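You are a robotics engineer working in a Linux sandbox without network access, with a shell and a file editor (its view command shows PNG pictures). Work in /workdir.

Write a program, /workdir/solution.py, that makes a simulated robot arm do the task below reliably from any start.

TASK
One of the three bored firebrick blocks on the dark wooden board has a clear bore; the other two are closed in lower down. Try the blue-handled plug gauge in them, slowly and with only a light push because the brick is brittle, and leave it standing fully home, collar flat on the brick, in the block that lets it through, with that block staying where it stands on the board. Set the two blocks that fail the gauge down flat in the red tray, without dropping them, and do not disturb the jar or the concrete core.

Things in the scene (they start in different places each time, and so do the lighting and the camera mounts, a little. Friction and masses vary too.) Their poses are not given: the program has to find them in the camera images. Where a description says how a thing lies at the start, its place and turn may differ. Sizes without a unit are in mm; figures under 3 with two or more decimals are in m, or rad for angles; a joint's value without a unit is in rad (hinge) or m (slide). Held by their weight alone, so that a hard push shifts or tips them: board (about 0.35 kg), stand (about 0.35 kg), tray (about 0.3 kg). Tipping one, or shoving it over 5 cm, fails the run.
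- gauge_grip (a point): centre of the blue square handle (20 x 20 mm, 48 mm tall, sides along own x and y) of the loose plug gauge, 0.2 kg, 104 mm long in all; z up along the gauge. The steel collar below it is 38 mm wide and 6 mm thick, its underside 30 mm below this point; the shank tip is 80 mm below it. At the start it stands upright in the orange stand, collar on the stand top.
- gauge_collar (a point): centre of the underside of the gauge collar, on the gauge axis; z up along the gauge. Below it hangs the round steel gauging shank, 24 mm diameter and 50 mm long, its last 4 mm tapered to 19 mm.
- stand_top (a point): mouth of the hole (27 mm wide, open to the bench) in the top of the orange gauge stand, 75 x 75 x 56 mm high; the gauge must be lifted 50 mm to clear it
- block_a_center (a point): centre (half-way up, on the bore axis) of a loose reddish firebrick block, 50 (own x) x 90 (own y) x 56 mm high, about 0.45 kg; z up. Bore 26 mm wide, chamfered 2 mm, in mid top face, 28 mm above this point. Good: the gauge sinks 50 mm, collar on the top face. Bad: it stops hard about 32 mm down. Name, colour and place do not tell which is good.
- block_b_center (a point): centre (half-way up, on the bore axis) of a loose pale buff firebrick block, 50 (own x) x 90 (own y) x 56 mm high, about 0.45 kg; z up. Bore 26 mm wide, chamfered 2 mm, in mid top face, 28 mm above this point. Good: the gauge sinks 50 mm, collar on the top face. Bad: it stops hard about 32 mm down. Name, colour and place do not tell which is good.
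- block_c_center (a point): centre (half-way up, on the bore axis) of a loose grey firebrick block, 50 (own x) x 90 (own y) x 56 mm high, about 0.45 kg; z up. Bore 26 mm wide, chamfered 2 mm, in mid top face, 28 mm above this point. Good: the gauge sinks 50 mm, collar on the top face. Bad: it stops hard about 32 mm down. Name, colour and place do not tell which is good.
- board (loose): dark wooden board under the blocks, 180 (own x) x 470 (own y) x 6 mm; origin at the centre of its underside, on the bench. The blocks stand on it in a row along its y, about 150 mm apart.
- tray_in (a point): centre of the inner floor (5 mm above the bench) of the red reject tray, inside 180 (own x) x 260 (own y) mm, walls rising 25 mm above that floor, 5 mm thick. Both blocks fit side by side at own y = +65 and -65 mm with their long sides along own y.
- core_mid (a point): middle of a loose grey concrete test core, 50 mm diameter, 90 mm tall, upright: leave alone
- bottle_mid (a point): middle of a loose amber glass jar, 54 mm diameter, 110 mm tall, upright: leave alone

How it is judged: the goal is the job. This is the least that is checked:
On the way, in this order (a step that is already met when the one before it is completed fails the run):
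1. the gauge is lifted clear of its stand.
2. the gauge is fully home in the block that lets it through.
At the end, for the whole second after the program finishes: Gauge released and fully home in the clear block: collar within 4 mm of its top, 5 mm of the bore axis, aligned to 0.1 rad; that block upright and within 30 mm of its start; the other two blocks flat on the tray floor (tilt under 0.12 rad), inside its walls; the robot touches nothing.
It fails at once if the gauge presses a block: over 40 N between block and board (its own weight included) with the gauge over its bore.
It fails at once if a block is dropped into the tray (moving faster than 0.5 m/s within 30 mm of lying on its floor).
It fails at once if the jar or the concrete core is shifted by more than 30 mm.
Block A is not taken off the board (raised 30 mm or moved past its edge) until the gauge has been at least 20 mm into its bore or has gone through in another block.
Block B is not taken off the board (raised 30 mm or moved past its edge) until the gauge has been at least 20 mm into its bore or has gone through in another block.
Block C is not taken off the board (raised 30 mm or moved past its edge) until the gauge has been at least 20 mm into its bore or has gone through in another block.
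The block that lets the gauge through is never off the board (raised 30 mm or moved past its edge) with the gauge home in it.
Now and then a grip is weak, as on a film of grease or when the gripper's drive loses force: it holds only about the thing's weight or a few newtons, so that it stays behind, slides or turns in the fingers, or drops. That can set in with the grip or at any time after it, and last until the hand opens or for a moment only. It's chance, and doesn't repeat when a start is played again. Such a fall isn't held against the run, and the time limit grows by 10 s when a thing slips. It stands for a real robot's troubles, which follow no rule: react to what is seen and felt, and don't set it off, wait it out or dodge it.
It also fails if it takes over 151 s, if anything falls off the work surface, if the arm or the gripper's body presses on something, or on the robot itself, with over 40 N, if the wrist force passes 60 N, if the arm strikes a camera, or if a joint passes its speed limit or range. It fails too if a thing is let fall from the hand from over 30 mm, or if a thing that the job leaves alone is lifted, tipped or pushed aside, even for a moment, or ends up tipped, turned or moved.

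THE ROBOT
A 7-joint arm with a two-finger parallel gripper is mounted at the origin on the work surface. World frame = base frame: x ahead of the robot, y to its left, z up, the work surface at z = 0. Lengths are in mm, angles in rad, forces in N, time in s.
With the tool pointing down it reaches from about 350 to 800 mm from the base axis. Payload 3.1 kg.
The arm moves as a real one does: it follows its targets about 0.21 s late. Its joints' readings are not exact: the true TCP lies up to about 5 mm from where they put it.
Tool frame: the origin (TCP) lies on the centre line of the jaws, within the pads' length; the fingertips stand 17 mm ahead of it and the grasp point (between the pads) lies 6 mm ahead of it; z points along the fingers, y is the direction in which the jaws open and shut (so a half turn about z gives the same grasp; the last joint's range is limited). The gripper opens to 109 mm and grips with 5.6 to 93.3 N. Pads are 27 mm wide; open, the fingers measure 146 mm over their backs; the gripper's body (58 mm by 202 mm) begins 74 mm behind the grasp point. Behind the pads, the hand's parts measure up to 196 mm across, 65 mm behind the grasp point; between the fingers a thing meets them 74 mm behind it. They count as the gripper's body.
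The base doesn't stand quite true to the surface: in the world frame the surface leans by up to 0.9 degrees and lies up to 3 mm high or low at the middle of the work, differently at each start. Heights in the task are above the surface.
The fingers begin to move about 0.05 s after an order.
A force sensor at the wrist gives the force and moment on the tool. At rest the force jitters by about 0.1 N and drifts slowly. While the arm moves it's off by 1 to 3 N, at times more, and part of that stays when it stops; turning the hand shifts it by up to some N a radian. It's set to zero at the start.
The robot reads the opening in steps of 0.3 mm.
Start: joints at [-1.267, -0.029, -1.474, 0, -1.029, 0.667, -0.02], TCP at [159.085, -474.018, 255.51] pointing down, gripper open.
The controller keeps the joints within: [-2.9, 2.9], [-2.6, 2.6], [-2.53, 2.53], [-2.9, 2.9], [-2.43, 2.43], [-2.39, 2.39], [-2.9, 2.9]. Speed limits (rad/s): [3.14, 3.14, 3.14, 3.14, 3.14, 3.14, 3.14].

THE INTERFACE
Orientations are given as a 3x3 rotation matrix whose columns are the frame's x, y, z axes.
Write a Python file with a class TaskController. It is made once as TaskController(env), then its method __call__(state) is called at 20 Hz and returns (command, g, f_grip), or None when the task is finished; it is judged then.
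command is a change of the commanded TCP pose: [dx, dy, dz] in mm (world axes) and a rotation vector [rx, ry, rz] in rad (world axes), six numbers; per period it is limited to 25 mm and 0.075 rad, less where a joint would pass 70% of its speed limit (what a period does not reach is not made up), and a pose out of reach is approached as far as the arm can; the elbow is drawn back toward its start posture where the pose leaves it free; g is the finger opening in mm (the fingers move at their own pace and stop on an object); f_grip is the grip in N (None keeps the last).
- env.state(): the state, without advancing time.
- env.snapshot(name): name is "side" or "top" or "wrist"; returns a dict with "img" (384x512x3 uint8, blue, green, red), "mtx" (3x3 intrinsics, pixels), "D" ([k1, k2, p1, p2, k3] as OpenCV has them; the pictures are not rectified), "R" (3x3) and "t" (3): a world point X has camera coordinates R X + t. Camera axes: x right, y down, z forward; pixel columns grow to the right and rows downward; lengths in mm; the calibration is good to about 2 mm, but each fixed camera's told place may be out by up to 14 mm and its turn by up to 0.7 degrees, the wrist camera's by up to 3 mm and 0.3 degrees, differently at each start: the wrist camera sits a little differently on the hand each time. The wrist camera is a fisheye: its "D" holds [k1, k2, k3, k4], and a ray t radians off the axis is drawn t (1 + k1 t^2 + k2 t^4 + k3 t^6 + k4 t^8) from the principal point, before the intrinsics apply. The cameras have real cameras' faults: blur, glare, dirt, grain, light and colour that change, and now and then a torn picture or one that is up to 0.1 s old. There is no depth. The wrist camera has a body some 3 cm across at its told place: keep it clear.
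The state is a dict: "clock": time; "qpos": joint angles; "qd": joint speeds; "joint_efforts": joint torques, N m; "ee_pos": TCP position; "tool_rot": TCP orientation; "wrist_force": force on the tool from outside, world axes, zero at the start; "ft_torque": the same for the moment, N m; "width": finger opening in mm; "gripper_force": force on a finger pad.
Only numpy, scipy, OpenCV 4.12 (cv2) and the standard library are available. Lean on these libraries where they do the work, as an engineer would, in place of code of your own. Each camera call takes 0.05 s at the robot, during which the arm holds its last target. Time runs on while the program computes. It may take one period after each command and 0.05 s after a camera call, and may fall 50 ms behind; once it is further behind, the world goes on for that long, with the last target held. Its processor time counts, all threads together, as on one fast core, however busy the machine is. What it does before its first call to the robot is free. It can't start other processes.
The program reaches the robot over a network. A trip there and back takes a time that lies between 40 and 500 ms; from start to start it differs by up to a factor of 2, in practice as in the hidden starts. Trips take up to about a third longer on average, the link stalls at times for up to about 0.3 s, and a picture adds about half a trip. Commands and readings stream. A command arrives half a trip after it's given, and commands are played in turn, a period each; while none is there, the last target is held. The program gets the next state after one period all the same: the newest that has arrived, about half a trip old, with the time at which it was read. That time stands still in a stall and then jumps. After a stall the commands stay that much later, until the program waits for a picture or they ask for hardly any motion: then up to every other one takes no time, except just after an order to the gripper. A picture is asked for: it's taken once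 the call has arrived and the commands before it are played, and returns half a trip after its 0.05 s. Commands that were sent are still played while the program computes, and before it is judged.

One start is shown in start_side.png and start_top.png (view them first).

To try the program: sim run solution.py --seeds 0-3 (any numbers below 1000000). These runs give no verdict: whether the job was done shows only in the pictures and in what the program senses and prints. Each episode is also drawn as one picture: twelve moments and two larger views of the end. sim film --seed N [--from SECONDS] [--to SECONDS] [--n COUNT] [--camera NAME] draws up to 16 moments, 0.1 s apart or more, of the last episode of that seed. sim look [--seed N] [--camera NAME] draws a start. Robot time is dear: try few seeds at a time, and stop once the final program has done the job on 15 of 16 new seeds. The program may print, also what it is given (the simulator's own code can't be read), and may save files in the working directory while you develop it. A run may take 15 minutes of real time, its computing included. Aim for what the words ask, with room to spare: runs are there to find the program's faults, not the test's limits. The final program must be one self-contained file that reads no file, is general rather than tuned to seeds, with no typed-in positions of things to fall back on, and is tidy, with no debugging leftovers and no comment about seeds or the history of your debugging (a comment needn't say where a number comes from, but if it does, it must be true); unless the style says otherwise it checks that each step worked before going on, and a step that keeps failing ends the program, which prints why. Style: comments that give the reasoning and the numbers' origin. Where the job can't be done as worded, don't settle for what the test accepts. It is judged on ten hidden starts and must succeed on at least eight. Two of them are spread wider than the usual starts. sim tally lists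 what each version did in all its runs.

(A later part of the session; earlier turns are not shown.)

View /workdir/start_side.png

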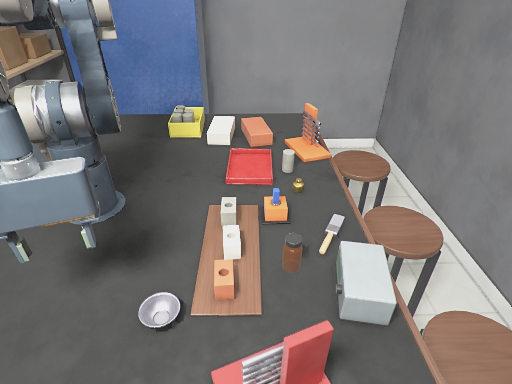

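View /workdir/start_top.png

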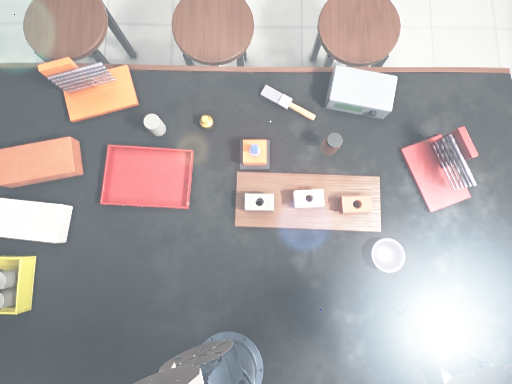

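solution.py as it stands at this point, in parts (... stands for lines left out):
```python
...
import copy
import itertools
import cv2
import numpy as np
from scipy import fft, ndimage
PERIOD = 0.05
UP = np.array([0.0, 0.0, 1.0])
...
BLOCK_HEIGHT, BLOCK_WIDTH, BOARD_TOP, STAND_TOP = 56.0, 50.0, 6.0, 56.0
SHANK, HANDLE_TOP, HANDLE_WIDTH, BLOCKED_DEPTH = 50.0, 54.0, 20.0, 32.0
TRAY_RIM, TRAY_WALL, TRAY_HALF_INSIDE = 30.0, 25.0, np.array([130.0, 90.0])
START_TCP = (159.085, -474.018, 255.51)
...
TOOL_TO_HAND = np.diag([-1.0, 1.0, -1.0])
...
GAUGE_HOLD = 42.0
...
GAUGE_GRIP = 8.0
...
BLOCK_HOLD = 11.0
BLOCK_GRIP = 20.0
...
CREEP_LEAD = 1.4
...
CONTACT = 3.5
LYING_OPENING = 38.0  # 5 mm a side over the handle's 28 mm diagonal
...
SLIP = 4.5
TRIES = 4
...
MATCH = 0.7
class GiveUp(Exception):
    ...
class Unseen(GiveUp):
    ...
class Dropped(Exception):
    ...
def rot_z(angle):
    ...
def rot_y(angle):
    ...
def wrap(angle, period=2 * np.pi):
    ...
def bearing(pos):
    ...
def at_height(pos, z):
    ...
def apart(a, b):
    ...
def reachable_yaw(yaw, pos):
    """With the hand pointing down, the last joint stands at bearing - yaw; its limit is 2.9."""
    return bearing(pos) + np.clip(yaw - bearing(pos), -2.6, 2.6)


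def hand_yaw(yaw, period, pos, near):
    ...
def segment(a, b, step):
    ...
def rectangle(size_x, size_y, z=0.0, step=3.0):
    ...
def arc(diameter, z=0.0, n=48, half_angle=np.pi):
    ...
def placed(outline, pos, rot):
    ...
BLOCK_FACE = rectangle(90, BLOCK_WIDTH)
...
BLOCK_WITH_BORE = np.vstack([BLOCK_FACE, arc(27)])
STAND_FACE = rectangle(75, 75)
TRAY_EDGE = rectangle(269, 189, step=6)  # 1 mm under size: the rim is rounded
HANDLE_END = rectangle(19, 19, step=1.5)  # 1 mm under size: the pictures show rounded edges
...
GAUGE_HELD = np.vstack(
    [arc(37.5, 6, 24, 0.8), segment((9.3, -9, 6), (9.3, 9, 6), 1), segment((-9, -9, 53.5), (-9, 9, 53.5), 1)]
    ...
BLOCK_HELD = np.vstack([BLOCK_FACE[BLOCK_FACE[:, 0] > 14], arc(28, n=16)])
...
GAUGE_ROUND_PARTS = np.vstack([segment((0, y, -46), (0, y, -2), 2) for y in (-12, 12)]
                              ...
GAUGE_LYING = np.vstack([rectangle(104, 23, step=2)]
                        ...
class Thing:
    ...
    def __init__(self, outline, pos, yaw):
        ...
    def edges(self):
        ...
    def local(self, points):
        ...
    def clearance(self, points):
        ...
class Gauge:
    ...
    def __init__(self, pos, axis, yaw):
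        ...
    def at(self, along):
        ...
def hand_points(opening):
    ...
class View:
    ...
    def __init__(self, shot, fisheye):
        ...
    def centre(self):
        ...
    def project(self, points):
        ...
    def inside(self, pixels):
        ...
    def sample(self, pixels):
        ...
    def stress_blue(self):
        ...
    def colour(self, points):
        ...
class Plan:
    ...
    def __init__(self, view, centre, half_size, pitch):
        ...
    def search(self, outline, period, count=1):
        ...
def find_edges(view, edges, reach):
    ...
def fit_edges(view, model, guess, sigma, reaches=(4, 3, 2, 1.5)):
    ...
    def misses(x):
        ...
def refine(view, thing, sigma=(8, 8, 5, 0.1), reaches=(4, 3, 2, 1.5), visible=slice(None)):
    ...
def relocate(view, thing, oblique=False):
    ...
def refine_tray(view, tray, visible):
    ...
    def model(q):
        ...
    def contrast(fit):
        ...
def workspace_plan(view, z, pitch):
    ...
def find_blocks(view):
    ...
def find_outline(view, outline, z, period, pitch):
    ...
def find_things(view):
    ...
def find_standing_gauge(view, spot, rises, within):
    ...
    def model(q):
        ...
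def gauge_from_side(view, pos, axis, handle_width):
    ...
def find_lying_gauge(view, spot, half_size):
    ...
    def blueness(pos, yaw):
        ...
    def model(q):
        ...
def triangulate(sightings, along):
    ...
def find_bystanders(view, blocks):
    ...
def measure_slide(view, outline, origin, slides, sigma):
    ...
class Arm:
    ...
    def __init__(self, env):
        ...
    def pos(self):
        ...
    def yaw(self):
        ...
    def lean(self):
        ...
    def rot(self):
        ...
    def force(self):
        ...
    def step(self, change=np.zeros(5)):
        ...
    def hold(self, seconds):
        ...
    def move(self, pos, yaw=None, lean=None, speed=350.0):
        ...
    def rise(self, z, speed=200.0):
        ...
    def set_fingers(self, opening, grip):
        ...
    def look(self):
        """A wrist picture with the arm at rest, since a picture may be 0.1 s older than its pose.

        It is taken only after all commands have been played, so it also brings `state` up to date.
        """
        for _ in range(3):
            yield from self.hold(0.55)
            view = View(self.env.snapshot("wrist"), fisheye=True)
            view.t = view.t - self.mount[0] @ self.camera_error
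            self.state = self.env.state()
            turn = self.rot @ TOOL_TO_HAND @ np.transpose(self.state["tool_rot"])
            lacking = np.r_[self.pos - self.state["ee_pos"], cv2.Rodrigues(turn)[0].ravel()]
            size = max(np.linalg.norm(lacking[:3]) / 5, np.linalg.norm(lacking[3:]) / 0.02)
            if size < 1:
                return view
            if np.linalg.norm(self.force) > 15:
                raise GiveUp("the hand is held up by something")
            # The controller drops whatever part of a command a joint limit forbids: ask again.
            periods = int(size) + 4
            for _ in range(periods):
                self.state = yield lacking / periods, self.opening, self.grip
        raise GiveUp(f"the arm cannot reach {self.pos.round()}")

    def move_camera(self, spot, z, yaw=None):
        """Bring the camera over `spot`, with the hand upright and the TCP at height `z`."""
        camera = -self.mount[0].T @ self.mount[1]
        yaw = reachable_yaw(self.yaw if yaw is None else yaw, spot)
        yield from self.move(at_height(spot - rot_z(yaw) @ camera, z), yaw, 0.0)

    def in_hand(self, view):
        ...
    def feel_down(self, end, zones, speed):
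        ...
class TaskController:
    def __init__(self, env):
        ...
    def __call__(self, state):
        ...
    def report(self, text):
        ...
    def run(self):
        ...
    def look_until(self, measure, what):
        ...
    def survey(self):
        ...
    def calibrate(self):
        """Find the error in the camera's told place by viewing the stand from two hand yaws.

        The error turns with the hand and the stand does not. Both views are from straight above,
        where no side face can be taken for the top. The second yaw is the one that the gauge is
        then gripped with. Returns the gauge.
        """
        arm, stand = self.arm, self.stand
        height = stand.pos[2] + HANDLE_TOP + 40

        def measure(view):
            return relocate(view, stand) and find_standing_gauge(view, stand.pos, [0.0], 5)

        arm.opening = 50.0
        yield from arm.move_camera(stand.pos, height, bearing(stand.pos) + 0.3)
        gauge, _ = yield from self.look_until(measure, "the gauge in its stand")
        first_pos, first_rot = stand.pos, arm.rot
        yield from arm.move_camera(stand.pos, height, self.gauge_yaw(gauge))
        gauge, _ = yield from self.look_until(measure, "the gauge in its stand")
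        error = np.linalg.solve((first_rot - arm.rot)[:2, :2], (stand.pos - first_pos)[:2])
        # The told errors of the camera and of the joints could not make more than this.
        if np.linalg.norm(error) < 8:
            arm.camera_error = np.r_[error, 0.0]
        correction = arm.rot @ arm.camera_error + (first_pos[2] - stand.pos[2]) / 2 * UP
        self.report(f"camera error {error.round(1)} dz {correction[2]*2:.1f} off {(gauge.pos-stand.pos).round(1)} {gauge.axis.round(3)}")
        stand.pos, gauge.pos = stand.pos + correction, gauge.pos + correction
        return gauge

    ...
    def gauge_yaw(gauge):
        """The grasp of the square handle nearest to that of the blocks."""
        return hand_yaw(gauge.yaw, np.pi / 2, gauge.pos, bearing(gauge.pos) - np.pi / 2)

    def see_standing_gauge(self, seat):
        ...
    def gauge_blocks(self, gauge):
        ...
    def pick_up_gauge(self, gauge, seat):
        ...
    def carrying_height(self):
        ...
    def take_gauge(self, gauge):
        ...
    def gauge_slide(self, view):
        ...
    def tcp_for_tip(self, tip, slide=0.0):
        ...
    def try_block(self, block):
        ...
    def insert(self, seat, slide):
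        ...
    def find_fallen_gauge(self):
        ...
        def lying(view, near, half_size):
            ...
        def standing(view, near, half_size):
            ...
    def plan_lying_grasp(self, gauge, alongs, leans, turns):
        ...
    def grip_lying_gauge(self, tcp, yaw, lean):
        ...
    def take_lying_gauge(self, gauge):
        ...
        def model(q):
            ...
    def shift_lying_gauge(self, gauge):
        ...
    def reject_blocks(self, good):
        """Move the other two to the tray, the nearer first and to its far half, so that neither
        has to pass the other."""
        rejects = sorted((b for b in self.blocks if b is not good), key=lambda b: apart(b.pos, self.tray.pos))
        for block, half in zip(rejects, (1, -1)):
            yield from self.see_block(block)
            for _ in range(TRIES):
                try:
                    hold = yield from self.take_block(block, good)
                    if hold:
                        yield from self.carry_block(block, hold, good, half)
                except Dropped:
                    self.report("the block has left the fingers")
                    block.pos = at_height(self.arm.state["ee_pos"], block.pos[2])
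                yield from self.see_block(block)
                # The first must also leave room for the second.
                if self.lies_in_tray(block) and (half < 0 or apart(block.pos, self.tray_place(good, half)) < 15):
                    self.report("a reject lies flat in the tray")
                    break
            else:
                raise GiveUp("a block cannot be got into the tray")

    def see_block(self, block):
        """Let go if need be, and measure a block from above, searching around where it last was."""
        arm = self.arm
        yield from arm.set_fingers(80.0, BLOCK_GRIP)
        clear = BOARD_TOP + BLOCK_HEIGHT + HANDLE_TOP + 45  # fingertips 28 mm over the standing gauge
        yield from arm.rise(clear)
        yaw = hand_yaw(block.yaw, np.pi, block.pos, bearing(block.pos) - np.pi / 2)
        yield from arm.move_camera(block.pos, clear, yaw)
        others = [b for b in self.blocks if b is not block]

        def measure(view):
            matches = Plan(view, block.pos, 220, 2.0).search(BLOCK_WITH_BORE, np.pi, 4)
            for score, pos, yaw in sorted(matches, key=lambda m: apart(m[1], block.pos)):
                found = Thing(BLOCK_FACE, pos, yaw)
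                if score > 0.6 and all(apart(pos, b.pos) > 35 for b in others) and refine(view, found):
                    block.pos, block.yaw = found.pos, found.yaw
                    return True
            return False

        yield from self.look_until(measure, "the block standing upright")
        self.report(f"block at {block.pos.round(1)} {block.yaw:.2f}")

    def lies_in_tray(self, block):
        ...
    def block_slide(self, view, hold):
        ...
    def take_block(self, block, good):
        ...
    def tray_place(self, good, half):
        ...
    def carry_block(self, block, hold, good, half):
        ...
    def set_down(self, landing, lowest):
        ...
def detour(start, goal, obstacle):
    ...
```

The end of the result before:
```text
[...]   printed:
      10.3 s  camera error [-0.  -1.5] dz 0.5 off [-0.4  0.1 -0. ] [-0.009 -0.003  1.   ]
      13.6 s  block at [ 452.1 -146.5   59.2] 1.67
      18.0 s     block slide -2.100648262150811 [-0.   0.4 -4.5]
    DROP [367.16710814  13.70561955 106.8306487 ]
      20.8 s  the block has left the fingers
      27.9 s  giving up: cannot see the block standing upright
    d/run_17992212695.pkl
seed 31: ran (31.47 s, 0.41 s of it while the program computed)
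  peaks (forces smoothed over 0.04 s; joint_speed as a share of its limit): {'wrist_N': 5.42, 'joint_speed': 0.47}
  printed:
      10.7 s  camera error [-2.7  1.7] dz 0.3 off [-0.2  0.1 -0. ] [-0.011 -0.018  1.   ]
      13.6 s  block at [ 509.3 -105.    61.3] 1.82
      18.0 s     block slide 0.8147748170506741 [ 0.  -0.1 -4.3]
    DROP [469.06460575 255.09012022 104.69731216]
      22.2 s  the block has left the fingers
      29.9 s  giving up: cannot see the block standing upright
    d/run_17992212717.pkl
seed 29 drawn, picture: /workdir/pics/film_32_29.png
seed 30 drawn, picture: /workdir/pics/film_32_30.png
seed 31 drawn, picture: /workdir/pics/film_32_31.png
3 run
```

```bash
cd /workdir; python3 - <<'E'
import pickle,cv2,numpy as np
R=[]
for f in ('d/run_17992212875.pkl','d/run_17992212695.pkl','d/run_17992212717.pkl'):
    l,sh=pickle.load(open(f,'rb')); R.append(np.hstack([cv2.resize(s[1]['img'][:260],None,fx=1.8,fy=1.8) for s in (sh[-4],sh[-1])]))
cv2.imwrite('m.png',np.vstack(R))
E
```

View /workdir/m.png

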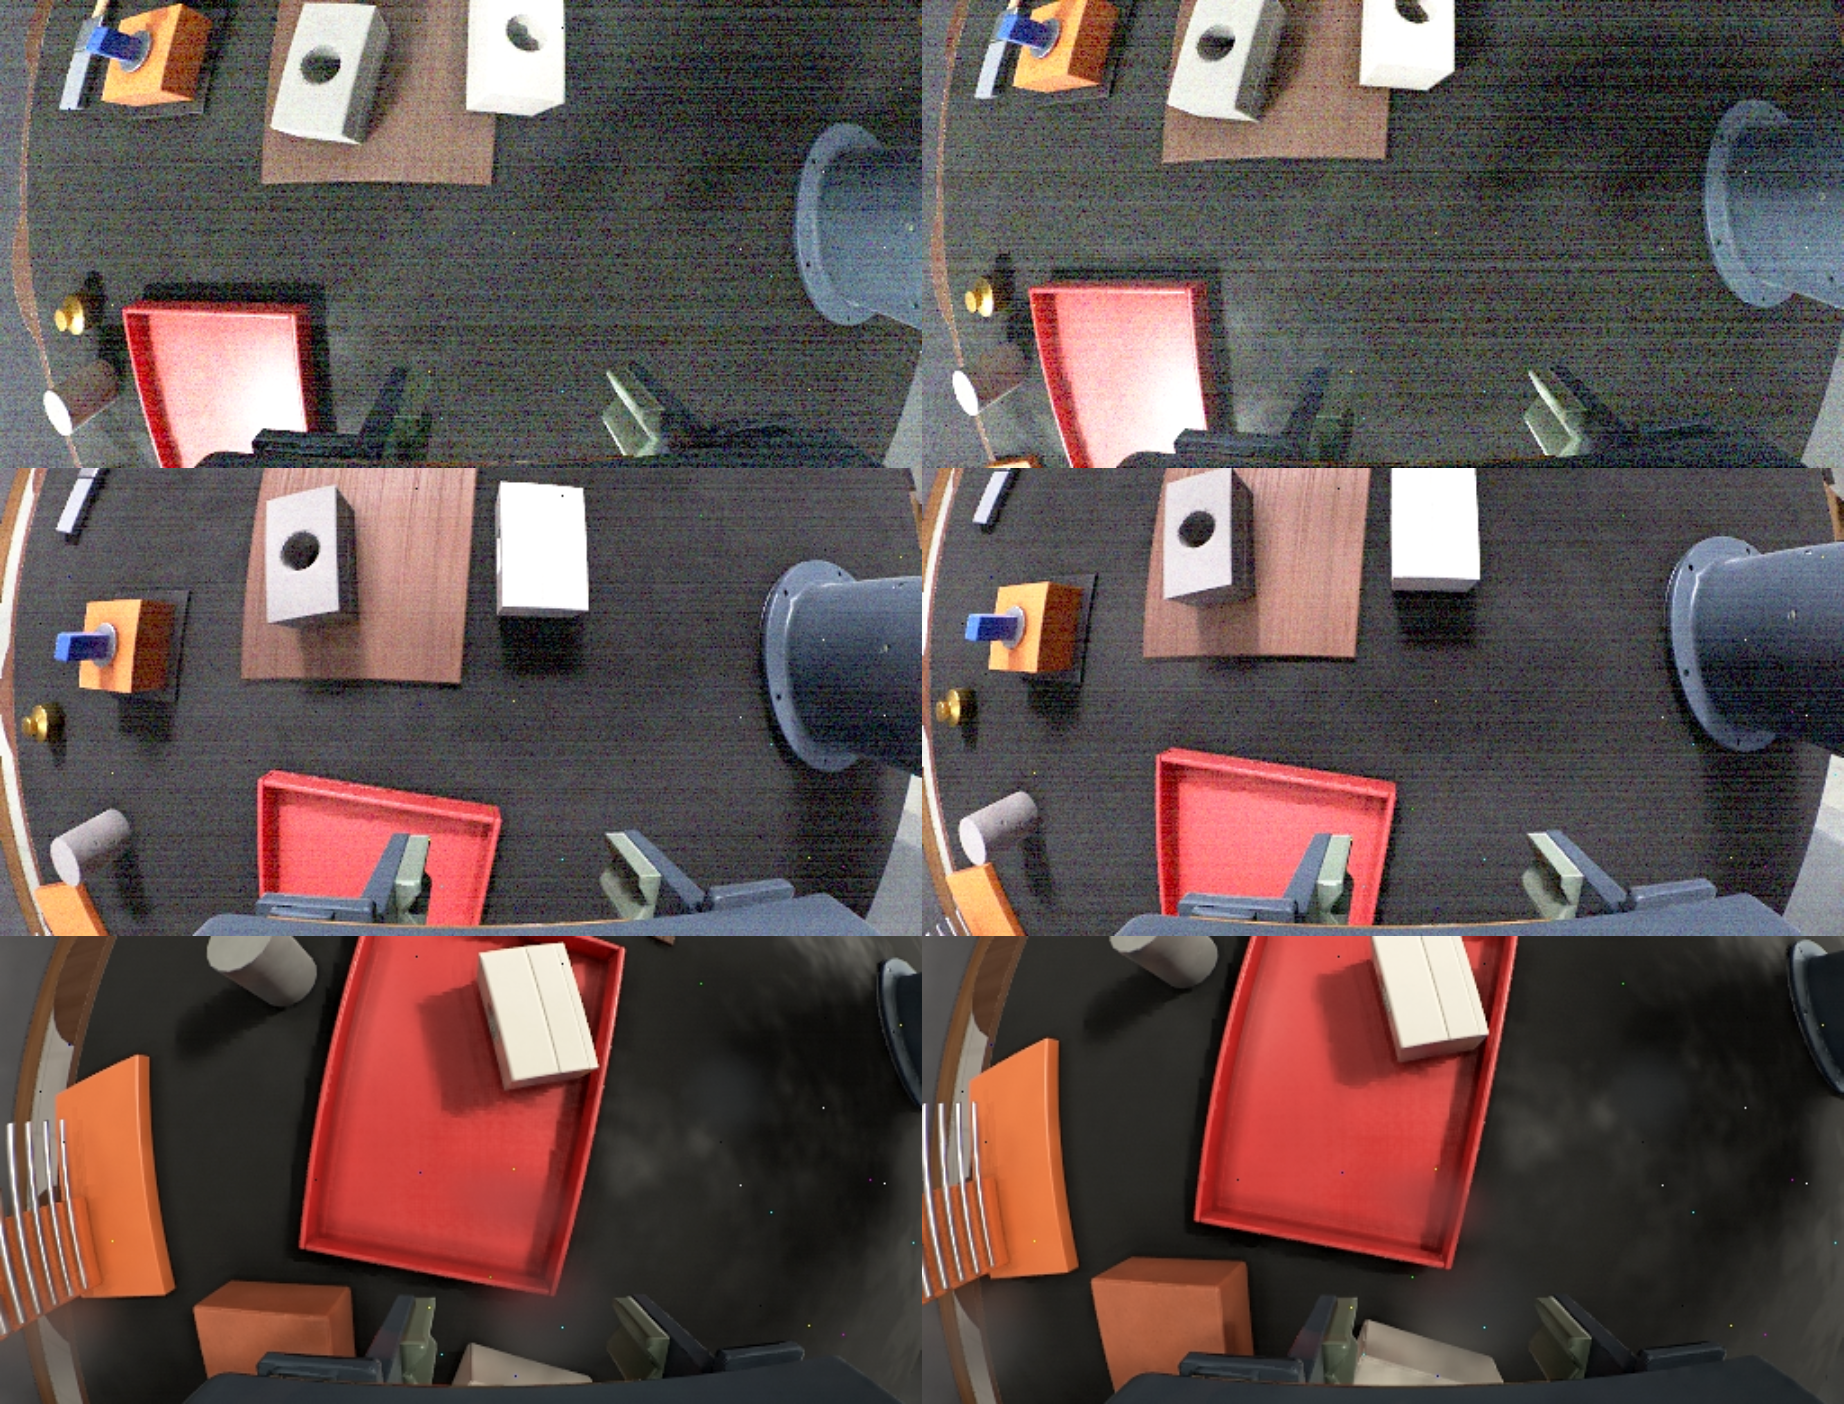

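```bash
cd /workdir; cat > t14.py <<'E'
from solution import *
import pickle,glob
np.set_printoptions(precision=0,suppress=True)
for f in sorted(glob.glob('d/run_*.pkl'))[1:]:
    l,sh=pickle.load(open(f,'rb')); W=[s for s in sh if s[0]=='wrist']; v0,v1=View(W[0][1],True),View(W[1][1],True)
    B=find_blocks(v1)
    if not B: continue
    r=max(((Plan(v0,np.array([380,-450,45.]),130,1.5).search(arc(d),.01)[0],d) for d in range(90,125,3)),key=lambda a:a[0][0])
    p,d=r[0][1],r[1]; best=[]
    for z in range(25,75,3):
        k=(v0.centre[2]-z)/(v0.centre[2]-45); q=v0.centre+(p-v0.centre)*k
        m=Plan(v1,q,70,1.5).search(arc(d*k),.01)[0]; best.append((apart(m[1],q),z,d*k,q,m[0]))
    b=min(best,key=lambda b:b[0]); print(f[-9:],'h',b[1],'dia',round(b[2]),round(b[4],2),'bowl',b[3][:2],'rel A',(b[3]-B[0].pos)[:2],'rel B',(b[3]-B[1].pos)[:2])
E
python3 t14.py
```

```text
87174.pkl h 40 dia 100 0.48 bowl [ 310. -495.] rel A [-148. -108.] rel B [-130. -255.]
87233.pkl h 43 dia 103 0.92 bowl [ 392. -450.] rel A [ -40. -143.] rel B [ -73. -308.]
87537.pkl h 40 dia 97 0.93 bowl [ 387. -485.] rel A [ -15. -172.] rel B [ -63. -312.]
87551.pkl h 40 dia 100 0.67 bowl [ 328. -491.] rel A [-159. -283.] rel B [-204. -433.]
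90370.pkl h 34 dia 99 0.89 bowl [ 364. -499.] rel A [-148. -172.] rel B [-153. -339.]
91429.pkl h 34 dia 102 0.81 bowl [ 372. -467.] rel A [ -98. -227.] rel B [-106. -382.]
91495.pkl h 40 dia 100 0.87 bowl [ 377. -498.] rel A [ -86. -196.] rel B [ -68. -336.]
91524.pkl h 34 dia 102 0.69 bowl [ 349. -476.] rel A [-144.  -59.] rel B [-171. -199.]
91533.pkl h 49 dia 101 0.88 bowl [ 376. -497.] rel A [ -84. -154.] rel B [ -57. -324.]
92575.pkl h 40 dia 100 0.66 bowl [ 352. -483.] rel A [ -78. -173.] rel B [ -88. -333.]
95322.pkl h 28 dia 101 0.94 bowl [ 384. -502.] rel A [-106. -162.] rel B [-113. -317.]
95516.pkl h 40 dia 100 0.73 bowl [ 339. -457.] rel A [-166. -105.] rel B [-141. -245.]
95520.pkl h 49 dia 98 0.96 bowl [ 399. -482.] rel A [ -36. -189.] rel B [ -46. -332.]
95541.pkl h 46 dia 102 0.55 bowl [ 335. -450.] rel A [ -72. -145.] rel B [ -95. -290.]
95665.pkl h 43 dia 103 0.8 bowl [ 363. -521.] rel A [ -84. -136.] rel B [ -92. -286.]
95870.pkl h 40 dia 100 0.91 bowl [ 394. -498.] rel A [-111. -201.] rel B [ -91. -341.]
98816.pkl h 49 dia 98 0.96 bowl [ 399. -482.] rel A [ -36. -189.] rel B [ -46. -332.]
98889.pkl h 28 dia 101 0.94 bowl [ 384. -502.] rel A [-106. -162.] rel B [-113. -317.]
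00380.pkl h 43 dia 103 0.78 bowl [ 363. -521.] rel A [ -84. -134.] rel B [ -92. -286.]
00975.pkl h 28 dia 101 0.94 bowl [ 384. -502.] rel A [-106. -162.] rel B [-113. -317.]
02756.pkl h 43 dia 103 0.78 bowl [ 363. -521.] rel A [ -84. -134.] rel B [ -92. -286.]
05010.pkl h 28 dia 101 0.94 bowl [ 384. -502.] rel A [-106. -162.] rel B [-113. -317.]
08367.pkl h 34 dia 99 0.61 bowl [ 330. -481.] rel A [-177. -111.] rel B [-150. -263.]
10492.pkl h 40 dia 100 0.91 bowl [ 394. -498.] rel A [-111. -201.] rel B [ -91. -341.]
12058.pkl h 37 dia 101 0.92 bowl [ 414. -512.] rel A [ -36. -142.] rel B [ -26. -297.]
12695.pkl h 37 dia 101 0.91 bowl [ 357. -434.] rel A [-121. -149.] rel B [ -98. -289.]
12717.pkl h 37 dia 98 0.87 bowl [ 371. -477.] rel A [-127. -214.] rel B [-142. -369.]
12875.pkl h 49 dia 101 0.52 bowl [ 319. -483.] rel A [-128.  -98.] rel B [-128. -256.]
```

```bash
cd /workdir; python3 - <<'E'
exec(open('ed.py').read())
between("        for _ in range(3):\n            yield from self.hold(0.55)","    def move_camera(",'''        for attempt in range(4):
            yield from self.hold(0.55)
            view = View(self.env.snapshot("wrist"), fisheye=True)
            view.t = view.t - self.mount[0] @ self.camera_error
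            self.state = self.env.state()
            turn = self.rot @ TOOL_TO_HAND @ np.transpose(self.state["tool_rot"])
            lacking = np.r_[self.pos - self.state["ee_pos"], cv2.Rodrigues(turn)[0].ravel()]
            size = max(np.linalg.norm(lacking[:3]) / 4, np.linalg.norm(lacking[3:]) / 0.02)
            if size < 1:
                return view
            if np.linalg.norm(self.force) > 20:
                raise GiveUp("the hand is held up by something")
            # At first the arm may only be late. After that, the controller has dropped a part of
            # the commands that a joint's limit forbade, and it is asked for again.
            periods = int(size) + 4 if attempt else 0
            for _ in range(periods):
                self.state = yield lacking / periods, self.opening, self.grip
        raise GiveUp(f"the arm cannot reach {self.pos.round()}")

''')
rep('''        yield from self.move(at_height(spot - rot_z(yaw) @ camera, z), yaw, 0.0)''','''        tcp = spot - rot_z(yaw) @ camera
        radius = np.hypot(tcp[0], tcp[1])
        yield from self.move(at_height(tcp * np.clip(radius, 320, 790) / radius, z), yaw, 0.0)''')
rep('''"""Bring the camera over `spot`, with the hand upright and the TCP at height `z`."""''','''"""Bring the camera over `spot`, as nearly as the reach allows, with the TCP at height `z`."""''')
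rep("-2.6, 2.6)","-2.7, 2.7)")
rep("bearing(stand.pos) + 0.3)","bearing(stand.pos) + 0.8)")
rep('''        """The grasp of the square handle nearest to that of the blocks."""
        return hand_yaw(gauge.yaw, np.pi / 2, gauge.pos, bearing(gauge.pos) - np.pi / 2)''','''        """Of the square handle's four grasps, one with the camera to the right and outward, so
        that the arm need not stretch to bring it over the stand."""
        return hand_yaw(gauge.yaw, np.pi / 2, gauge.pos, bearing(gauge.pos) - 1.2)''')
rep('''                    block.pos = at_height(self.arm.state["ee_pos"], block.pos[2])
''','''                    block.pos = at_height(self.arm.state["ee_pos"], block.pos[2])
                    yield from self.see_block(block, 270)  # from higher up, for a wider view
''')
between("    def see_block(","        others = [b",'''    def see_block(self, block, height=BOARD_TOP + BLOCK_HEIGHT + HANDLE_TOP + 45):
        """Let go if need be, and measure a block from above, searching around where it last was.

        At the usual height the fingertips pass 28 mm over the standing gauge.
        """
        arm = self.arm
        yield from arm.set_fingers(80.0, BLOCK_GRIP)
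        yield from arm.rise(height)
        # With the camera to the right, the last joint has room for the swing left to the tray.
        yaw = hand_yaw(block.yaw, np.pi, block.pos, bearing(block.pos) - np.pi / 2)
        yield from arm.move_camera(block.pos, height, yaw)
''')
rep("        # With the camera to the right, the last joint has room for the swing left to the tray.\n","")
save()
E
cat solution.py
```

```text
"""Gauge three bored firebrick blocks, leave the gauge in the clear one, reject the other two.

Seeing: things are found by matching their known outlines to edge directions in the wrist
camera's pictures, then measured by fitting those outlines to the edges. Edges outlast the
changes of light and colour that defeat colour thresholds.

Feeling: news of a contact is up to a second old, and the arm is stiff, so wherever a contact is
expected the command is kept only a little ahead of the last measured height. That bounds the
push whatever the delay is.

The job is written as generators that yield one command per period. Units: mm, rad, N, s.
"""
import copy
import itertools

import cv2
import numpy as np
from scipy import fft, ndimage

PERIOD = 0.05
UP = np.array([0.0, 0.0, 1.0])

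# Sizes from the task. Heights on the gauge are counted from the collar's underside.
BLOCK_HEIGHT, BLOCK_WIDTH, BOARD_TOP, STAND_TOP = 56.0, 50.0, 6.0, 56.0
SHANK, HANDLE_TOP, HANDLE_WIDTH, BLOCKED_DEPTH = 50.0, 54.0, 20.0, 32.0
TRAY_RIM, TRAY_WALL, TRAY_HALF_INSIDE = 30.0, 25.0, np.array([130.0, 90.0])
START_TCP = (159.085, -474.018, 255.51)

# The hand frame is the tool frame turned over: z up, y along the jaws' travel, x to the camera.
TOOL_TO_HAND = np.diag([-1.0, 1.0, -1.0])

# TCP height over the collar: the pads lie wholly on the handle, and the fingertips stay 19 mm
# above the collar, so the handle has room to slide if it is pushed too hard.
GAUGE_HOLD = 42.0
# A 10 N grip was measured to carry at least 19 N along the handle. At 8 N it holds the 2 N gauge
# several times over, and should slide well before the brick's limit of 40 N.
GAUGE_GRIP = 8.0
# TCP depth under a block's top: the pads are above its centre of mass, so it hangs upright, and
# the hand's wide parts stay above the 110 mm jar.
BLOCK_HOLD = 11.0
BLOCK_GRIP = 20.0
# Measured stiffness of the arm is about 7 N/mm, so this lead pushes with at most about 11 N.
CREEP_LEAD = 1.4
# Contact threshold: above the sensor's error in slow motion (1 N measured) plus bore friction.
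CONTACT = 3.5
LYING_OPENING = 38.0  # 5 mm a side over the handle's 28 mm diagonal
# A thing seen to have moved this far in the fingers has slipped; the measurement's scatter is ~1 mm.
SLIP = 4.5
TRIES = 4
# Least score of an outline match. In trial pictures clutter scored up to 0.66, and the real things
# over 0.8 unless badly overexposed or partly hidden.
MATCH = 0.7


class GiveUp(Exception):
    """A step keeps failing."""


class Unseen(GiveUp):
    """Something cannot be made out in the pictures."""


class Dropped(Exception):
    """The fingers have closed on nothing: what they held is gone."""


# ---------------------------------------------------------------- geometry

def rot_z(angle):
    c, s = np.cos(angle), np.sin(angle)
    return np.array([[c, -s, 0.0], [s, c, 0.0], [0.0, 0.0, 1.0]])


def rot_y(angle):
    c, s = np.cos(angle), np.sin(angle)
    return np.array([[c, 0.0, s], [0.0, 1.0, 0.0], [-s, 0.0, c]])


def wrap(angle, period=2 * np.pi):
    """The angle's equivalent nearest zero, for a shape that repeats every `period`."""
    return (angle + period / 2) % period - period / 2


def bearing(pos):
    return np.arctan2(pos[1], pos[0])


def at_height(pos, z):
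    return np.array([pos[0], pos[1], z])


def apart(a, b):
    """Horizontal distance."""
    return np.hypot(a[0] - b[0], a[1] - b[1])


def reachable_yaw(yaw, pos):
    """With the hand pointing down, the last joint stands at bearing - yaw; its limit is 2.9."""
    return bearing(pos) + np.clip(yaw - bearing(pos), -2.7, 2.7)


def hand_yaw(yaw, period, pos, near):
    """Of the equivalent grasps, the one nearest yaw `near` that the last joint reaches at `pos`."""
    options = near + wrap(yaw - near, period) + period * np.arange(-2, 3)
    return min(options, key=lambda a: abs(a - near) + 100 * abs(reachable_yaw(a, pos) - a))


# An outline is an (n, 6) array: points on a thing's edges, and the edges' directions there.
def segment(a, b, step):
    a, b = np.array(a, float), np.array(b, float)
    length = np.linalg.norm(b - a)
    n = max(int(length / step), 3)
    share = np.linspace(0, 1, n + 2)[1:-1, None]  # corners are left out: blur rounds them
    return np.hstack([a + share * (b - a), np.tile((b - a) / length, (n, 1))])


def rectangle(size_x, size_y, z=0.0, step=3.0):
    x, y = size_x / 2, size_y / 2
    corners = [(x, y, z), (-x, y, z), (-x, -y, z), (x, -y, z), (x, y, z)]
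    return np.vstack([segment(a, b, step) for a, b in zip(corners, corners[1:])])


def arc(diameter, z=0.0, n=48, half_angle=np.pi):
    """Part of a circle about the z axis, centred on the +x direction."""
    a = ((np.arange(n) + 0.5) / n * 2 - 1) * half_angle
    c, s, r = np.cos(a), np.sin(a), diameter / 2
    return np.column_stack([r * c, r * s, np.full(n, z), -s, c, np.zeros(n)])


def placed(outline, pos, rot):
    return np.hstack([outline[:, :3] @ rot.T + pos, outline[:, 3:] @ rot.T])


# Outlines of top faces, long side along x so that a thing's yaw is also the yaw to grasp it with.
BLOCK_FACE = rectangle(90, BLOCK_WIDTH)
# The bore tells a block from clutter, but its chamfer makes a vague edge: it is not measured on.
BLOCK_WITH_BORE = np.vstack([BLOCK_FACE, arc(27)])
STAND_FACE = rectangle(75, 75)
TRAY_EDGE = rectangle(269, 189, step=6)  # 1 mm under size: the rim is rounded
HANDLE_END = rectangle(19, 19, step=1.5)  # 1 mm under size: the pictures show rounded edges
# What the wrist camera sees of a gauge between the fingers: the fronts of the collar and of the
# handle's foot, the handle's sides, and the back of its end. (The front of the end has highlights.)
GAUGE_HELD = np.vstack(
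    [arc(37.5, 6, 24, 0.8), segment((9.3, -9, 6), (9.3, 9, 6), 1), segment((-9, -9, 53.5), (-9, 9, 53.5), 1)]
    + [segment((9.3, y, 53.5), end, 3) for y in (-9.5, 9.5) for end in ((9.3, y, 6), (-9, y, 53.5))])
# Of a held block it sees the bore and the front of the top; the pads hide the sides beyond that.
BLOCK_HELD = np.vstack([BLOCK_FACE[BLOCK_FACE[:, 0] > 14], arc(28, n=16)])
# A gauge seen from the side (from +x): the shank's flanks and the near rims of collar and tip.
GAUGE_ROUND_PARTS = np.vstack([segment((0, y, -46), (0, y, -2), 2) for y in (-12, 12)]
                              + [arc(38, 0, 16, 1.4), arc(38, 6, 16, 1.4), arc(19, -SHANK, 30, 1.2)])
# A lying gauge in plan, about its middle: flanks, ends, and the collar where it stands out.
GAUGE_LYING = np.vstack([rectangle(104, 23, step=2)]
                        + [segment((x, y * 12, 0), (x, y * 19, 0), 1) for x in (-4, 2) for y in (-1, 1)])


class Thing:
    """A thing with a flat top: its outline, the centre of that top and its yaw."""

    def __init__(self, outline, pos, yaw):
        self.outline, self.pos, self.yaw = outline, np.array(pos, float), yaw

    def edges(self):
        return placed(self.outline, self.pos, rot_z(self.yaw))

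    def local(self, points):
        return (points - self.pos) @ rot_z(self.yaw)

    def clearance(self, points):
        """Least distance of the points from the box that stands under the top; negative inside."""
        local = self.local(points)
        gaps = np.column_stack([np.abs(local[:, :2]) - self.outline[:, :2].max(axis=0), local[:, 2]])
        return gaps.max(axis=1).min()


class Gauge:
    """The gauge as seen at rest: the centre of the collar's underside, the direction from there
    to the handle's end, and the yaw of a hand that would grip it."""

    def __init__(self, pos, axis, yaw):
        self.pos, self.axis, self.yaw = pos, axis / np.linalg.norm(axis), yaw
        self.lying = self.axis[2] < 0.7

    def at(self, along):
        return self.pos + along * self.axis


def hand_points(opening):
    """Points on the fingers, the hand's wide parts and its body, hand frame (sizes from the task)."""
    half = opening / 2
    layers = [(27, 2 * half + 37, z) for z in range(-17, 50, 11)] + [(27, 2 * half + 87, 59)]
    layers += [(58, 202, z) for z in (68, 90, 115)]
    return np.vstack([rectangle(x, y, z, 6)[:, :3] for x, y, z in layers])


# ---------------------------------------------------------------- vision

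class View:
    """One picture with its calibration."""

    def __init__(self, shot, fisheye):
        self.fisheye = fisheye
        self.mtx, self.dist = np.array(shot["mtx"], float), np.array(shot["D"], float)
        self.rot, self.t = np.array(shot["R"], float), np.array(shot["t"], float)
        # Stuck pixels are replaced by the local median; a light blur evens out the grain.
        raw = shot["img"]
        median = cv2.medianBlur(raw, 3)
        stuck = cv2.absdiff(raw, median).max(axis=2, keepdims=True) > 60
        self.img = cv2.GaussianBlur(np.where(stuck, median, raw).astype(np.float32), (0, 0), 0.7)

    @property
    def centre(self):
        return -self.rot.T @ self.t

    def project(self, points):
        """Pixels of points: OpenCV's formulas, without the cost of its Jacobians on large grids."""
        p = points @ self.rot.T + self.t
        off_axis = np.maximum(np.hypot(p[..., 0], p[..., 1]), 1e-9)
        if self.fisheye:
            a = np.minimum(np.arctan2(off_axis, p[..., 2]), 1.5)
            radius = a * np.polyval([*self.dist[::-1], 1], a * a)
        else:
            # Beyond the picture's corners the polynomial folds back, so it is frozen there.
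            a = off_axis / np.maximum(p[..., 2], 1e-3)
            radius = a * np.polyval([*self.dist[[4, 1, 0]], 1], np.minimum(a * a, 0.8))
        return p[..., :2] * (radius / off_axis)[..., None] * np.diag(self.mtx)[:2] + self.mtx[:2, 2]

    def inside(self, pixels):
        height, width = self.img.shape[:2]
        rows = 250 if self.fisheye else height - 2  # the hand's body fills the wrist view below this
        u, v = pixels[..., 0], pixels[..., 1]
        return (u > 1) & (u < width - 2) & (v > 1) & (v < rows)

    def sample(self, pixels):
        return cv2.remap(self.img, pixels.astype(np.float32), None, cv2.INTER_LINEAR,
                         borderMode=cv2.BORDER_REPLICATE)

    def stress_blue(self):
        """The same picture with blueness amplified, so that the handle's outline beats its shading."""
        view = copy.copy(self)
        blue, green, red = cv2.split(self.img)
        grey = (blue + green + red) / 3
        view.img = cv2.merge([4 * np.maximum(blue - (green + red) / 2, 0), grey, grey])
        return view

    def colour(self, points):
        """Median blue, green and red at the points."""
        return np.median(self.sample(self.project(points)[None])[0], axis=0)


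class Plan:
    """A picture redrawn as a plan of one horizontal plane, where outlines have their true size."""

    def __init__(self, view, centre, half_size, pitch):
        half_x, half_y = np.broadcast_to(half_size, 2)
        x, y = np.meshgrid(np.arange(-half_x, half_x, pitch), np.arange(-half_y, half_y, pitch),
                           indexing="ij")
        self.pitch, self.grid = pitch, centre + np.stack([x, y, 0 * x], axis=-1)
        pixels = view.project(self.grid)
        img, seen = view.sample(pixels), view.inside(pixels)
        gx, gy = cv2.Sobel(img, cv2.CV_32F, 0, 1), cv2.Sobel(img, cv2.CV_32F, 1, 0)
        # Squaring the complex gradient drops its sign; dividing by its energy drops its contrast.
        # The floor, scaled to the picture's own grain, keeps noise from counting as edges.
        energy = (gx * gx + gy * gy).sum(axis=2)
        floor = 300 + (4 * np.median(energy[seen]) if seen.any() else 0)
        field = ((gx + 1j * gy) ** 2).sum(axis=2) / (energy + floor) * seen
        self.shape = [fft.next_fast_len(n) for n in field.shape]
        self.spectrum = fft.fft2(field.astype(np.complex64), self.shape)

    def search(self, outline, period, count=1):
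        """The best places for an outline as (score, position, yaw); a perfect match scores 1."""
        rows, cols = self.grid.shape[:2]
        best, best_yaw = np.full((rows, cols), -1.0), np.zeros((rows, cols))
        radius = np.hypot(outline[:, 0], outline[:, 1]).max()
        # Yaws are spaced so that the outline's far points are never a whole cell off.
        for yaw in np.arange(0, period, 1.8 * self.pitch / radius):
            turned = placed(outline, 0.0, rot_z(yaw))
            cells = np.rint(turned[:, :2] / self.pitch).astype(int) % self.shape
            kernel = np.zeros(self.shape, np.complex64)
            np.add.at(kernel, tuple(cells.T), -(turned[:, 3] + 1j * turned[:, 4]) ** 2 / len(turned))
            score = fft.ifft2(self.spectrum * fft.fft2(kernel).conj()).real[:rows, :cols]
            best_yaw[score > best] = yaw
            best = np.maximum(best, score)
        peaks = np.argwhere(best == ndimage.maximum_filter(best, int(1.5 * radius / self.pitch)))
        peaks = peaks[np.argsort(-best[tuple(peaks.T)])[:count]]
        return [(best[i, j], self.grid[i, j], best_yaw[i, j]) for i, j in peaks]


def find_edges(view, edges, reach):
    """For each outline point, the strongest edge within `reach` pixels across it.

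    Returns the edge pixels, the normals there, and weights that fade out for faint edges.
    """
    pixels = view.project(edges[:, :3])
    along = view.project(edges[:, :3] + edges[:, 3:]) - pixels
    along /= np.maximum(np.linalg.norm(along, axis=1, keepdims=True), 1e-9)
    normal = along[:, ::-1] * [1, -1]
    steps = np.arange(-reach - 1, reach + 1.01, 0.5)
    line = pixels[:, None] + steps[:, None] * normal[:, None]
    profile = sum(view.sample(line + k * along[:, None]) for k in (-1, 0, 1)) / 3
    slope = np.linalg.norm(profile[:, 2:] - profile[:, :-2], axis=2)
    steps, mid = steps[2:-2], slope[:, 1:-1]
    is_peak = (mid >= slope[:, :-2]) & (mid > slope[:, 2:])
    k = np.argmax(mid * is_peak * np.exp(-0.5 * (steps / reach) ** 2), axis=1)
    n = np.arange(len(k))
    a, b, c = slope[n, k], slope[n, k + 1], slope[n, k + 2]
    offset = steps[k] + 0.25 * (a - c) / np.minimum(a - 2 * b + c, -1e-6)  # parabola's vertex
    good = is_peak[n, k] & view.inside(pixels)
    return pixels + np.where(good, offset, 0)[:, None] * normal, normal, good * b * b / (b * b + 36)


def fit_edges(view, model, guess, sigma, reaches=(4, 3, 2, 1.5)):
    """Fit the parameters of `model` (parameters -> outline) to a picture's edges.

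    `sigma` says how far each parameter may plausibly be from `guess`. Each round finds the edges
    anew and takes one robust Gauss-Newton step. Returns the parameters and their support: the
    share of the outline that lies on a clear edge.
    """
    guess, sigma = np.array(guess, float), np.array(sigma, float)
    x, unit = np.zeros(len(guess)), np.eye(len(guess))

    def misses(x):
        return ((view.project(model(guess + x * sigma)[:, :3]) - found) * normal).sum(axis=1)

    for reach in reaches:
        found, normal, weight = find_edges(view, model(guess + x * sigma), reach)
        miss = misses(x)
        jac = np.column_stack([(misses(x + 0.01 * e) - miss) / 0.01 for e in unit])
< truncated lines 328-930 >
        arm = self.arm
        bench = self.blocks[1].pos[2] - BLOCK_HEIGHT - BOARD_TOP
        spot = at_height(arm.state["ee_pos"], bench)
        # Collar heights of a gauge on its tip or home, stopped in a bore, or on its tip on a block.
        rises = (57, 80, 112)

        def lying(view, near, half_size):
            return find_lying_gauge(view, at_height(near, bench + 21), half_size)

        def standing(view, near, half_size):
            return find_standing_gauge(view, at_height(near, bench), rises, half_size / 3)

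        yield from arm.set_fingers(max(arm.opening, LYING_OPENING), GAUGE_GRIP)
        yield from arm.rise(230)
        arm.opening = 109.0  # out of the camera's way
        yield from arm.move_camera(spot, 230)
        first = yield from self.look_until(
            lambda v: lying(v, spot, 260) or standing(v, spot, 260), "where the gauge fell")
        gauge, view = first
        for thing in (*self.blocks, self.stand):
            if apart(thing.pos, spot) < 150:  # it may have been knocked
                relocate(view, thing, oblique=True)
        # The second picture is taken 110 mm across a lying gauge's axis from the first.
        across = rot_z(gauge.yaw)[:, 1]
        offset = across @ (view.centre - gauge.pos)
        yield from arm.move_camera(gauge.pos + (offset - np.copysign(110, offset)) * across, 230)
        find = lying if gauge.lying else standing
        second = yield from self.look_until(lambda v: find(v, gauge.pos, 100), "the fallen gauge")
        if gauge.lying:
            tip, end = (triangulate((first, second), along) for along in (-40, 40))
            self.report(f"the gauge is lying {tip.round(1)} {end.round(1)}")
            return Gauge((tip + end) / 2, end - tip, bearing(tip - end)), None
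        pos = triangulate((first, second), HANDLE_TOP) - HANDLE_TOP * UP
        for seat in (*self.blocks, self.stand):
            if apart(pos, seat.pos) < 11 and pos[2] - seat.pos[2] < 35:
                seated = yield from self.see_standing_gauge(seat)
                if seated:
                    return seated, seat
        self.report(f"the gauge is standing on its tip {pos.round(1)}")
        return Gauge(pos, UP, gauge.yaw), None

    def plan_lying_grasp(self, gauge, alongs, leans, turns):
        """A grasp (TCP, yaw, lean) of the lying gauge that clears the other things, or None.

        It is chosen among places along the axis, leans, and turns from the gauge's own yaw;
        earlier ones are preferred.
        """
        hand, options = hand_points(LYING_OPENING), []
        for turn, lean, along in itertools.product(turns, leans, alongs):
            wanted = bearing(gauge.pos) + wrap(gauge.yaw + turn - bearing(gauge.pos))
            yaw = reachable_yaw(wanted, gauge.pos)
            rot = rot_z(yaw) @ rot_y(lean)
            # The grasp point (6 mm ahead of the TCP) goes 3 mm over the axis, to spare the fingertips.
            tcp = gauge.at(along) + 3 * UP + 6 * rot[:, 2]
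            gap = min(t.clearance(tcp + hand @ rot.T) for t in (*self.blocks, self.stand, *self.bystanders))
            # The wrist joint, 355 mm behind the TCP, must be neither at the base nor out of reach.
            # Closing jaws turn the gauge into line, but only from a modest angle.
            wrist = np.hypot(*(tcp + 355 * rot[:, 2])[:2])
            if gap > 0 and 270 < wrist < 800 and abs(wrap(yaw - gauge.yaw, np.pi)) < 0.4:
                options.append((min(gap, 5), tcp, yaw, lean))
        return max(options, key=lambda option: option[0])[1:] if options else None

    def grip_lying_gauge(self, tcp, yaw, lean):
        """Go down on the lying gauge and grip it firmly, as its weight now has leverage."""
        arm = self.arm
        arm.opening = LYING_OPENING
        yield from arm.move(at_height(tcp, 200), yaw, lean)
        yield from arm.rise(tcp[2] + 10, 180)
        yield from arm.look()
        yield from arm.feel_down(tcp[2], [(np.inf, -np.inf, 3.0)], 14)
        yield from arm.set_fingers(0.0, 40.0)
        yield from arm.look()
        if not 16 < arm.state["width"] < 31:
            self.report("the gauge is not in the fingers")
            return False
        arm.held_width = HANDLE_WIDTH
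        return True

    def take_lying_gauge(self, gauge):
        """Pick up the lying gauge and turn it upright. It is gripped properly again in the next bore.

        The hand leans back over the handle's end. The quarter turn that stands the gauge up then
        leaves it leaning the other way rather than level, with its camera facing the shank.
        """
        arm, middle = self.arm, self.blocks[1].pos
        plan = self.plan_lying_grasp(gauge, (34, 42, 27), (-0.7, -0.55, -0.4), (0, -0.25, 0.25))
        if not plan:
            yield from self.shift_lying_gauge(gauge)
            return False
        if not (yield from self.grip_lying_gauge(*plan)):
            return False
        askew = -np.arccos(gauge.axis[2]) - arm.lean
        grasp = arm.rot.T @ (gauge.pos - arm.state["ee_pos"]) * [1, 0, 1]  # the jaws have centred it
        yield from arm.rise(200)
        # Upright, the hand leans along the row toward the tray: nothing tall stands that way.
        yield from arm.move(at_height(middle, 200), bearing(self.tray.pos - middle), -askew)
        view = arm.in_hand((yield from arm.look()))

        def model(q):
            return gauge_from_side(view, q[:3], rot_y(q[3]) @ UP, q[4])

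        # It rolls a little as the jaws square its handle, so it is measured again in the hand.
        fits = [fit_edges(view, model, [*(grasp + k * rot_y(askew) @ UP), askew + turn, 21], (3, 2, 3, 0.08, 2))
                for k in (-6, -3, 0, 3, 6) for turn in (-0.12, 0, 0.12)]
        pose, support = max(fits, key=lambda f: f[1])
        self.report(f"   lying grasp {grasp.round(1)} {askew:.3f} -> {pose.round(3)} {support:.2f} w {arm.state['width']}")
        self.grasp, self.askew = (pose[:3], pose[3]) if support > 0.4 else (grasp, askew)
        arm.grip, self.nudge = 2 * GAUGE_GRIP, np.zeros(3)
        yield from arm.move(at_height(middle, 180), lean=-self.askew)
        yield from arm.rise(self.carrying_height())
        return True

    def shift_lying_gauge(self, gauge):
        """Take a gauge whose handle is hemmed in by its shank, and lay it on the robot's side of the row."""
        arm, middle = self.arm, self.blocks[1].pos
        plan = self.plan_lying_grasp(gauge, (-21, -32, 27, 38), (0.0,), (0, np.pi, -0.3, 0.3))
        if not plan:
            raise GiveUp("the gauge lies where the fingers cannot get at it")
        self.report("the handle is hemmed in: moving the gauge into the open")
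        if (yield from self.grip_lying_gauge(*plan)):
            place = middle * (1 - 140 / np.hypot(*middle[:2]))
            # It lands about as high as it lay, and no higher than if it lay on the board.
            landing = min(arm.pos[2], middle[2] - BLOCK_HEIGHT + 30)
            yield from arm.rise(150)
            yield from arm.move(at_height(place, 150), hand_yaw(bearing(place) + np.pi / 2, np.pi, place, arm.yaw))
            yield from arm.rise(landing + 10, 180)
            yield from arm.look()
            yield from arm.feel_down(landing - 20, [(np.inf, -np.inf, 3.0)], 14)
            yield from arm.rise(arm.pos[2] + 5)  # the fingertips must not open against the board's edge
            yield from arm.set_fingers(LYING_OPENING + 6, GAUGE_GRIP)

    # ------------------------------------------------------------ rejecting

    def reject_blocks(self, good):
        """Move the other two to the tray, the nearer first and to its far half, so that neither
        has to pass the other."""
        rejects = sorted((b for b in self.blocks if b is not good), key=lambda b: apart(b.pos, self.tray.pos))
        for block, half in zip(rejects, (1, -1)):
            yield from self.see_block(block)
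            for _ in range(TRIES):
                try:
                    hold = yield from self.take_block(block, good)
                    if hold:
                        yield from self.carry_block(block, hold, good, half)
                except Dropped:
                    self.report("the block has left the fingers")
                    block.pos = at_height(self.arm.state["ee_pos"], block.pos[2])
                    yield from self.see_block(block, 270)  # from higher up, for a wider view
                yield from self.see_block(block)
                # The first must also leave room for the second.
                if self.lies_in_tray(block) and (half < 0 or apart(block.pos, self.tray_place(good, half)) < 15):
                    self.report("a reject lies flat in the tray")
                    break
            else:
                raise GiveUp("a block cannot be got into the tray")

    def see_block(self, block, height=BOARD_TOP + BLOCK_HEIGHT + HANDLE_TOP + 45):
        """Let go if need be, and measure a block from above, searching around where it last was.

        At the usual height the fingertips pass 28 mm over the standing gauge.
        """
        arm = self.arm
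        yield from arm.set_fingers(80.0, BLOCK_GRIP)
        yield from arm.rise(height)
        yaw = hand_yaw(block.yaw, np.pi, block.pos, bearing(block.pos) - np.pi / 2)
        yield from arm.move_camera(block.pos, height, yaw)
        others = [b for b in self.blocks if b is not block]

        def measure(view):
            matches = Plan(view, block.pos, 220, 2.0).search(BLOCK_WITH_BORE, np.pi, 4)
            for score, pos, yaw in sorted(matches, key=lambda m: apart(m[1], block.pos)):
                found = Thing(BLOCK_FACE, pos, yaw)
                if score > 0.6 and all(apart(pos, b.pos) > 35 for b in others) and refine(view, found):
                    block.pos, block.yaw = found.pos, found.yaw
                    return True
            return False

        yield from self.look_until(measure, "the block standing upright")
        self.report(f"block at {block.pos.round(1)} {block.yaw:.2f}")

    def lies_in_tray(self, block):
        """A top that is level, clear of the walls and at about the right height can only be that
        of a block flat on the floor."""
        inside = np.abs(self.tray.local(block.edges()[:, :3])[:, :2]) < TRAY_HALF_INSIDE - 2
        return inside.all() and abs(block.pos[2] - self.tray.pos[2] + TRAY_WALL - BLOCK_HEIGHT) < 12

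    def block_slide(self, view, hold):
        """How far the held block has slid up the fingers (down is negative); None if unseen."""
        slide = measure_slide(self.arm.in_hand(view), BLOCK_HELD, hold * UP, np.arange(-30, 4, 3), (1, 1, 2, 0.03))
        self.report(f"   block slide {slide} {self.arm.force.round(1)}")
        return slide

    def take_block(self, block, good):
        """Grip a block across its width and lift it a little. Returns how far the TCP is under
        its top, or None if it does not come along."""
        arm = self.arm
        # The gripper's body begins 68 mm over the TCP and must stay over the standing gauge.
        hold = float(np.clip(block.pos[2] + 68 - (good.pos[2] + HANDLE_TOP + 4), 3, BLOCK_HOLD))
        yield from arm.move(at_height(block.pos, arm.pos[2]), hand_yaw(block.yaw, np.pi, block.pos, arm.yaw))
        yield from arm.move(block.pos - hold * UP, speed=180)
        yield from arm.hold(0.45)
        yield from arm.set_fingers(0.0, BLOCK_GRIP)
        yield from arm.hold(0.3)
        # Only 10 mm at first: a block that stays behind is then still between the fingers.
        yield from arm.rise(arm.pos[2] + 10, 60)
        slide = self.block_slide((yield from arm.look()), hold) or 0.0
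        if abs(arm.state["width"] - BLOCK_WIDTH) < 4 and slide > -SLIP:
            arm.held_width = BLOCK_WIDTH
            return hold
        self.report("the block did not come along")
        landing = block.pos[2] - hold - slide
        yield from self.set_down(landing, landing - 2)
        return None

    def tray_place(self, good, half):
        """Top centre of a block lying in the half of the tray far from (+1) or near (-1) the board.

        60 mm from the middle leaves 25 mm to the end wall and 30 mm between the blocks.
        """
        axis = rot_z(self.tray.yaw)[:, 0]
        axis *= np.sign(axis @ (self.tray.pos - good.pos))
        return self.tray.pos + half * 60 * axis + (BLOCK_HEIGHT - TRAY_WALL) * UP

    def carry_block(self, block, hold, good, half):
        """Carry the held block low, round the gauge rather than over it, and set it down.

        A block that slips then has a short fall, and not onto the finished work.
        """
        arm = self.arm
        # Its underside passes 28 mm over the rim: as far as it can slide and still be held.
        height = self.tray.pos[2] + 28 + BLOCK_HEIGHT - hold
        yield from arm.rise(height, 150)
        place = self.tray_place(good, half)
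        for via in detour(arm.pos, place, good):
            yield from arm.move(at_height(via, height), speed=300)
        yield from arm.move(at_height(place, height), hand_yaw(self.tray.yaw, np.pi, place, arm.yaw), speed=300)
        view = yield from arm.look()
        refine_tray(view, self.tray, (self.tray.edges()[:, :3] - arm.pos) @ arm.rot[:, 0] > -20)
        self.report(f"   tray {(self.tray_place(good, half)-place).round(1)}")
        block.pos, block.yaw = self.tray_place(good, half), self.tray.yaw
        slide = self.block_slide(view, hold)
        # A block whose place in the fingers can't be seen may hang as low as they can hold it.
        unslid = block.pos[2] - hold
        landing = unslid - (-25 if slide is None else min(slide, 0))
        yield from arm.move(at_height(block.pos, landing + 7), hand_yaw(block.yaw, np.pi, place, arm.yaw), speed=100)
        yield from arm.look()
        yield from self.set_down(landing if slide is not None else unslid, unslid - 12)

    def set_down(self, landing, lowest):
        """Lower the held block until its support takes its weight, about at TCP height `landing`."""
        # 2 mm of lead is 14 N. Higher up, where a contact is unlikely, twice that is still safe.
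        force, z = yield from self.arm.feel_down(lowest, [(np.inf, -np.inf, 4.0), (landing + 3, -np.inf, 2.0)], 14)
        self.report(f"   landed {z-landing:.1f} {force}")


def detour(start, goal, obstacle):
    """Waypoints that take a block past the block `obstacle`, if that is in the way.

    They pass on the robot's side, as the stand is on the other. 105 mm clears two turned blocks'
    half widths (38 mm each) and leaves room for a finger.
    """
    line = np.linspace(start, goal, 50)
    if min(apart(point, obstacle.pos) for point in line) > 110:
        return []
    along = rot_z(obstacle.yaw)[:, 0]
    along *= np.sign(along @ (goal - obstacle.pos))
    side = np.cross(UP, along)
    side *= -np.sign(side @ obstacle.pos)
    return [obstacle.pos + 105 * side + k * along for k in (-105, 90) if k > along @ (start - obstacle.pos) - 40]
```

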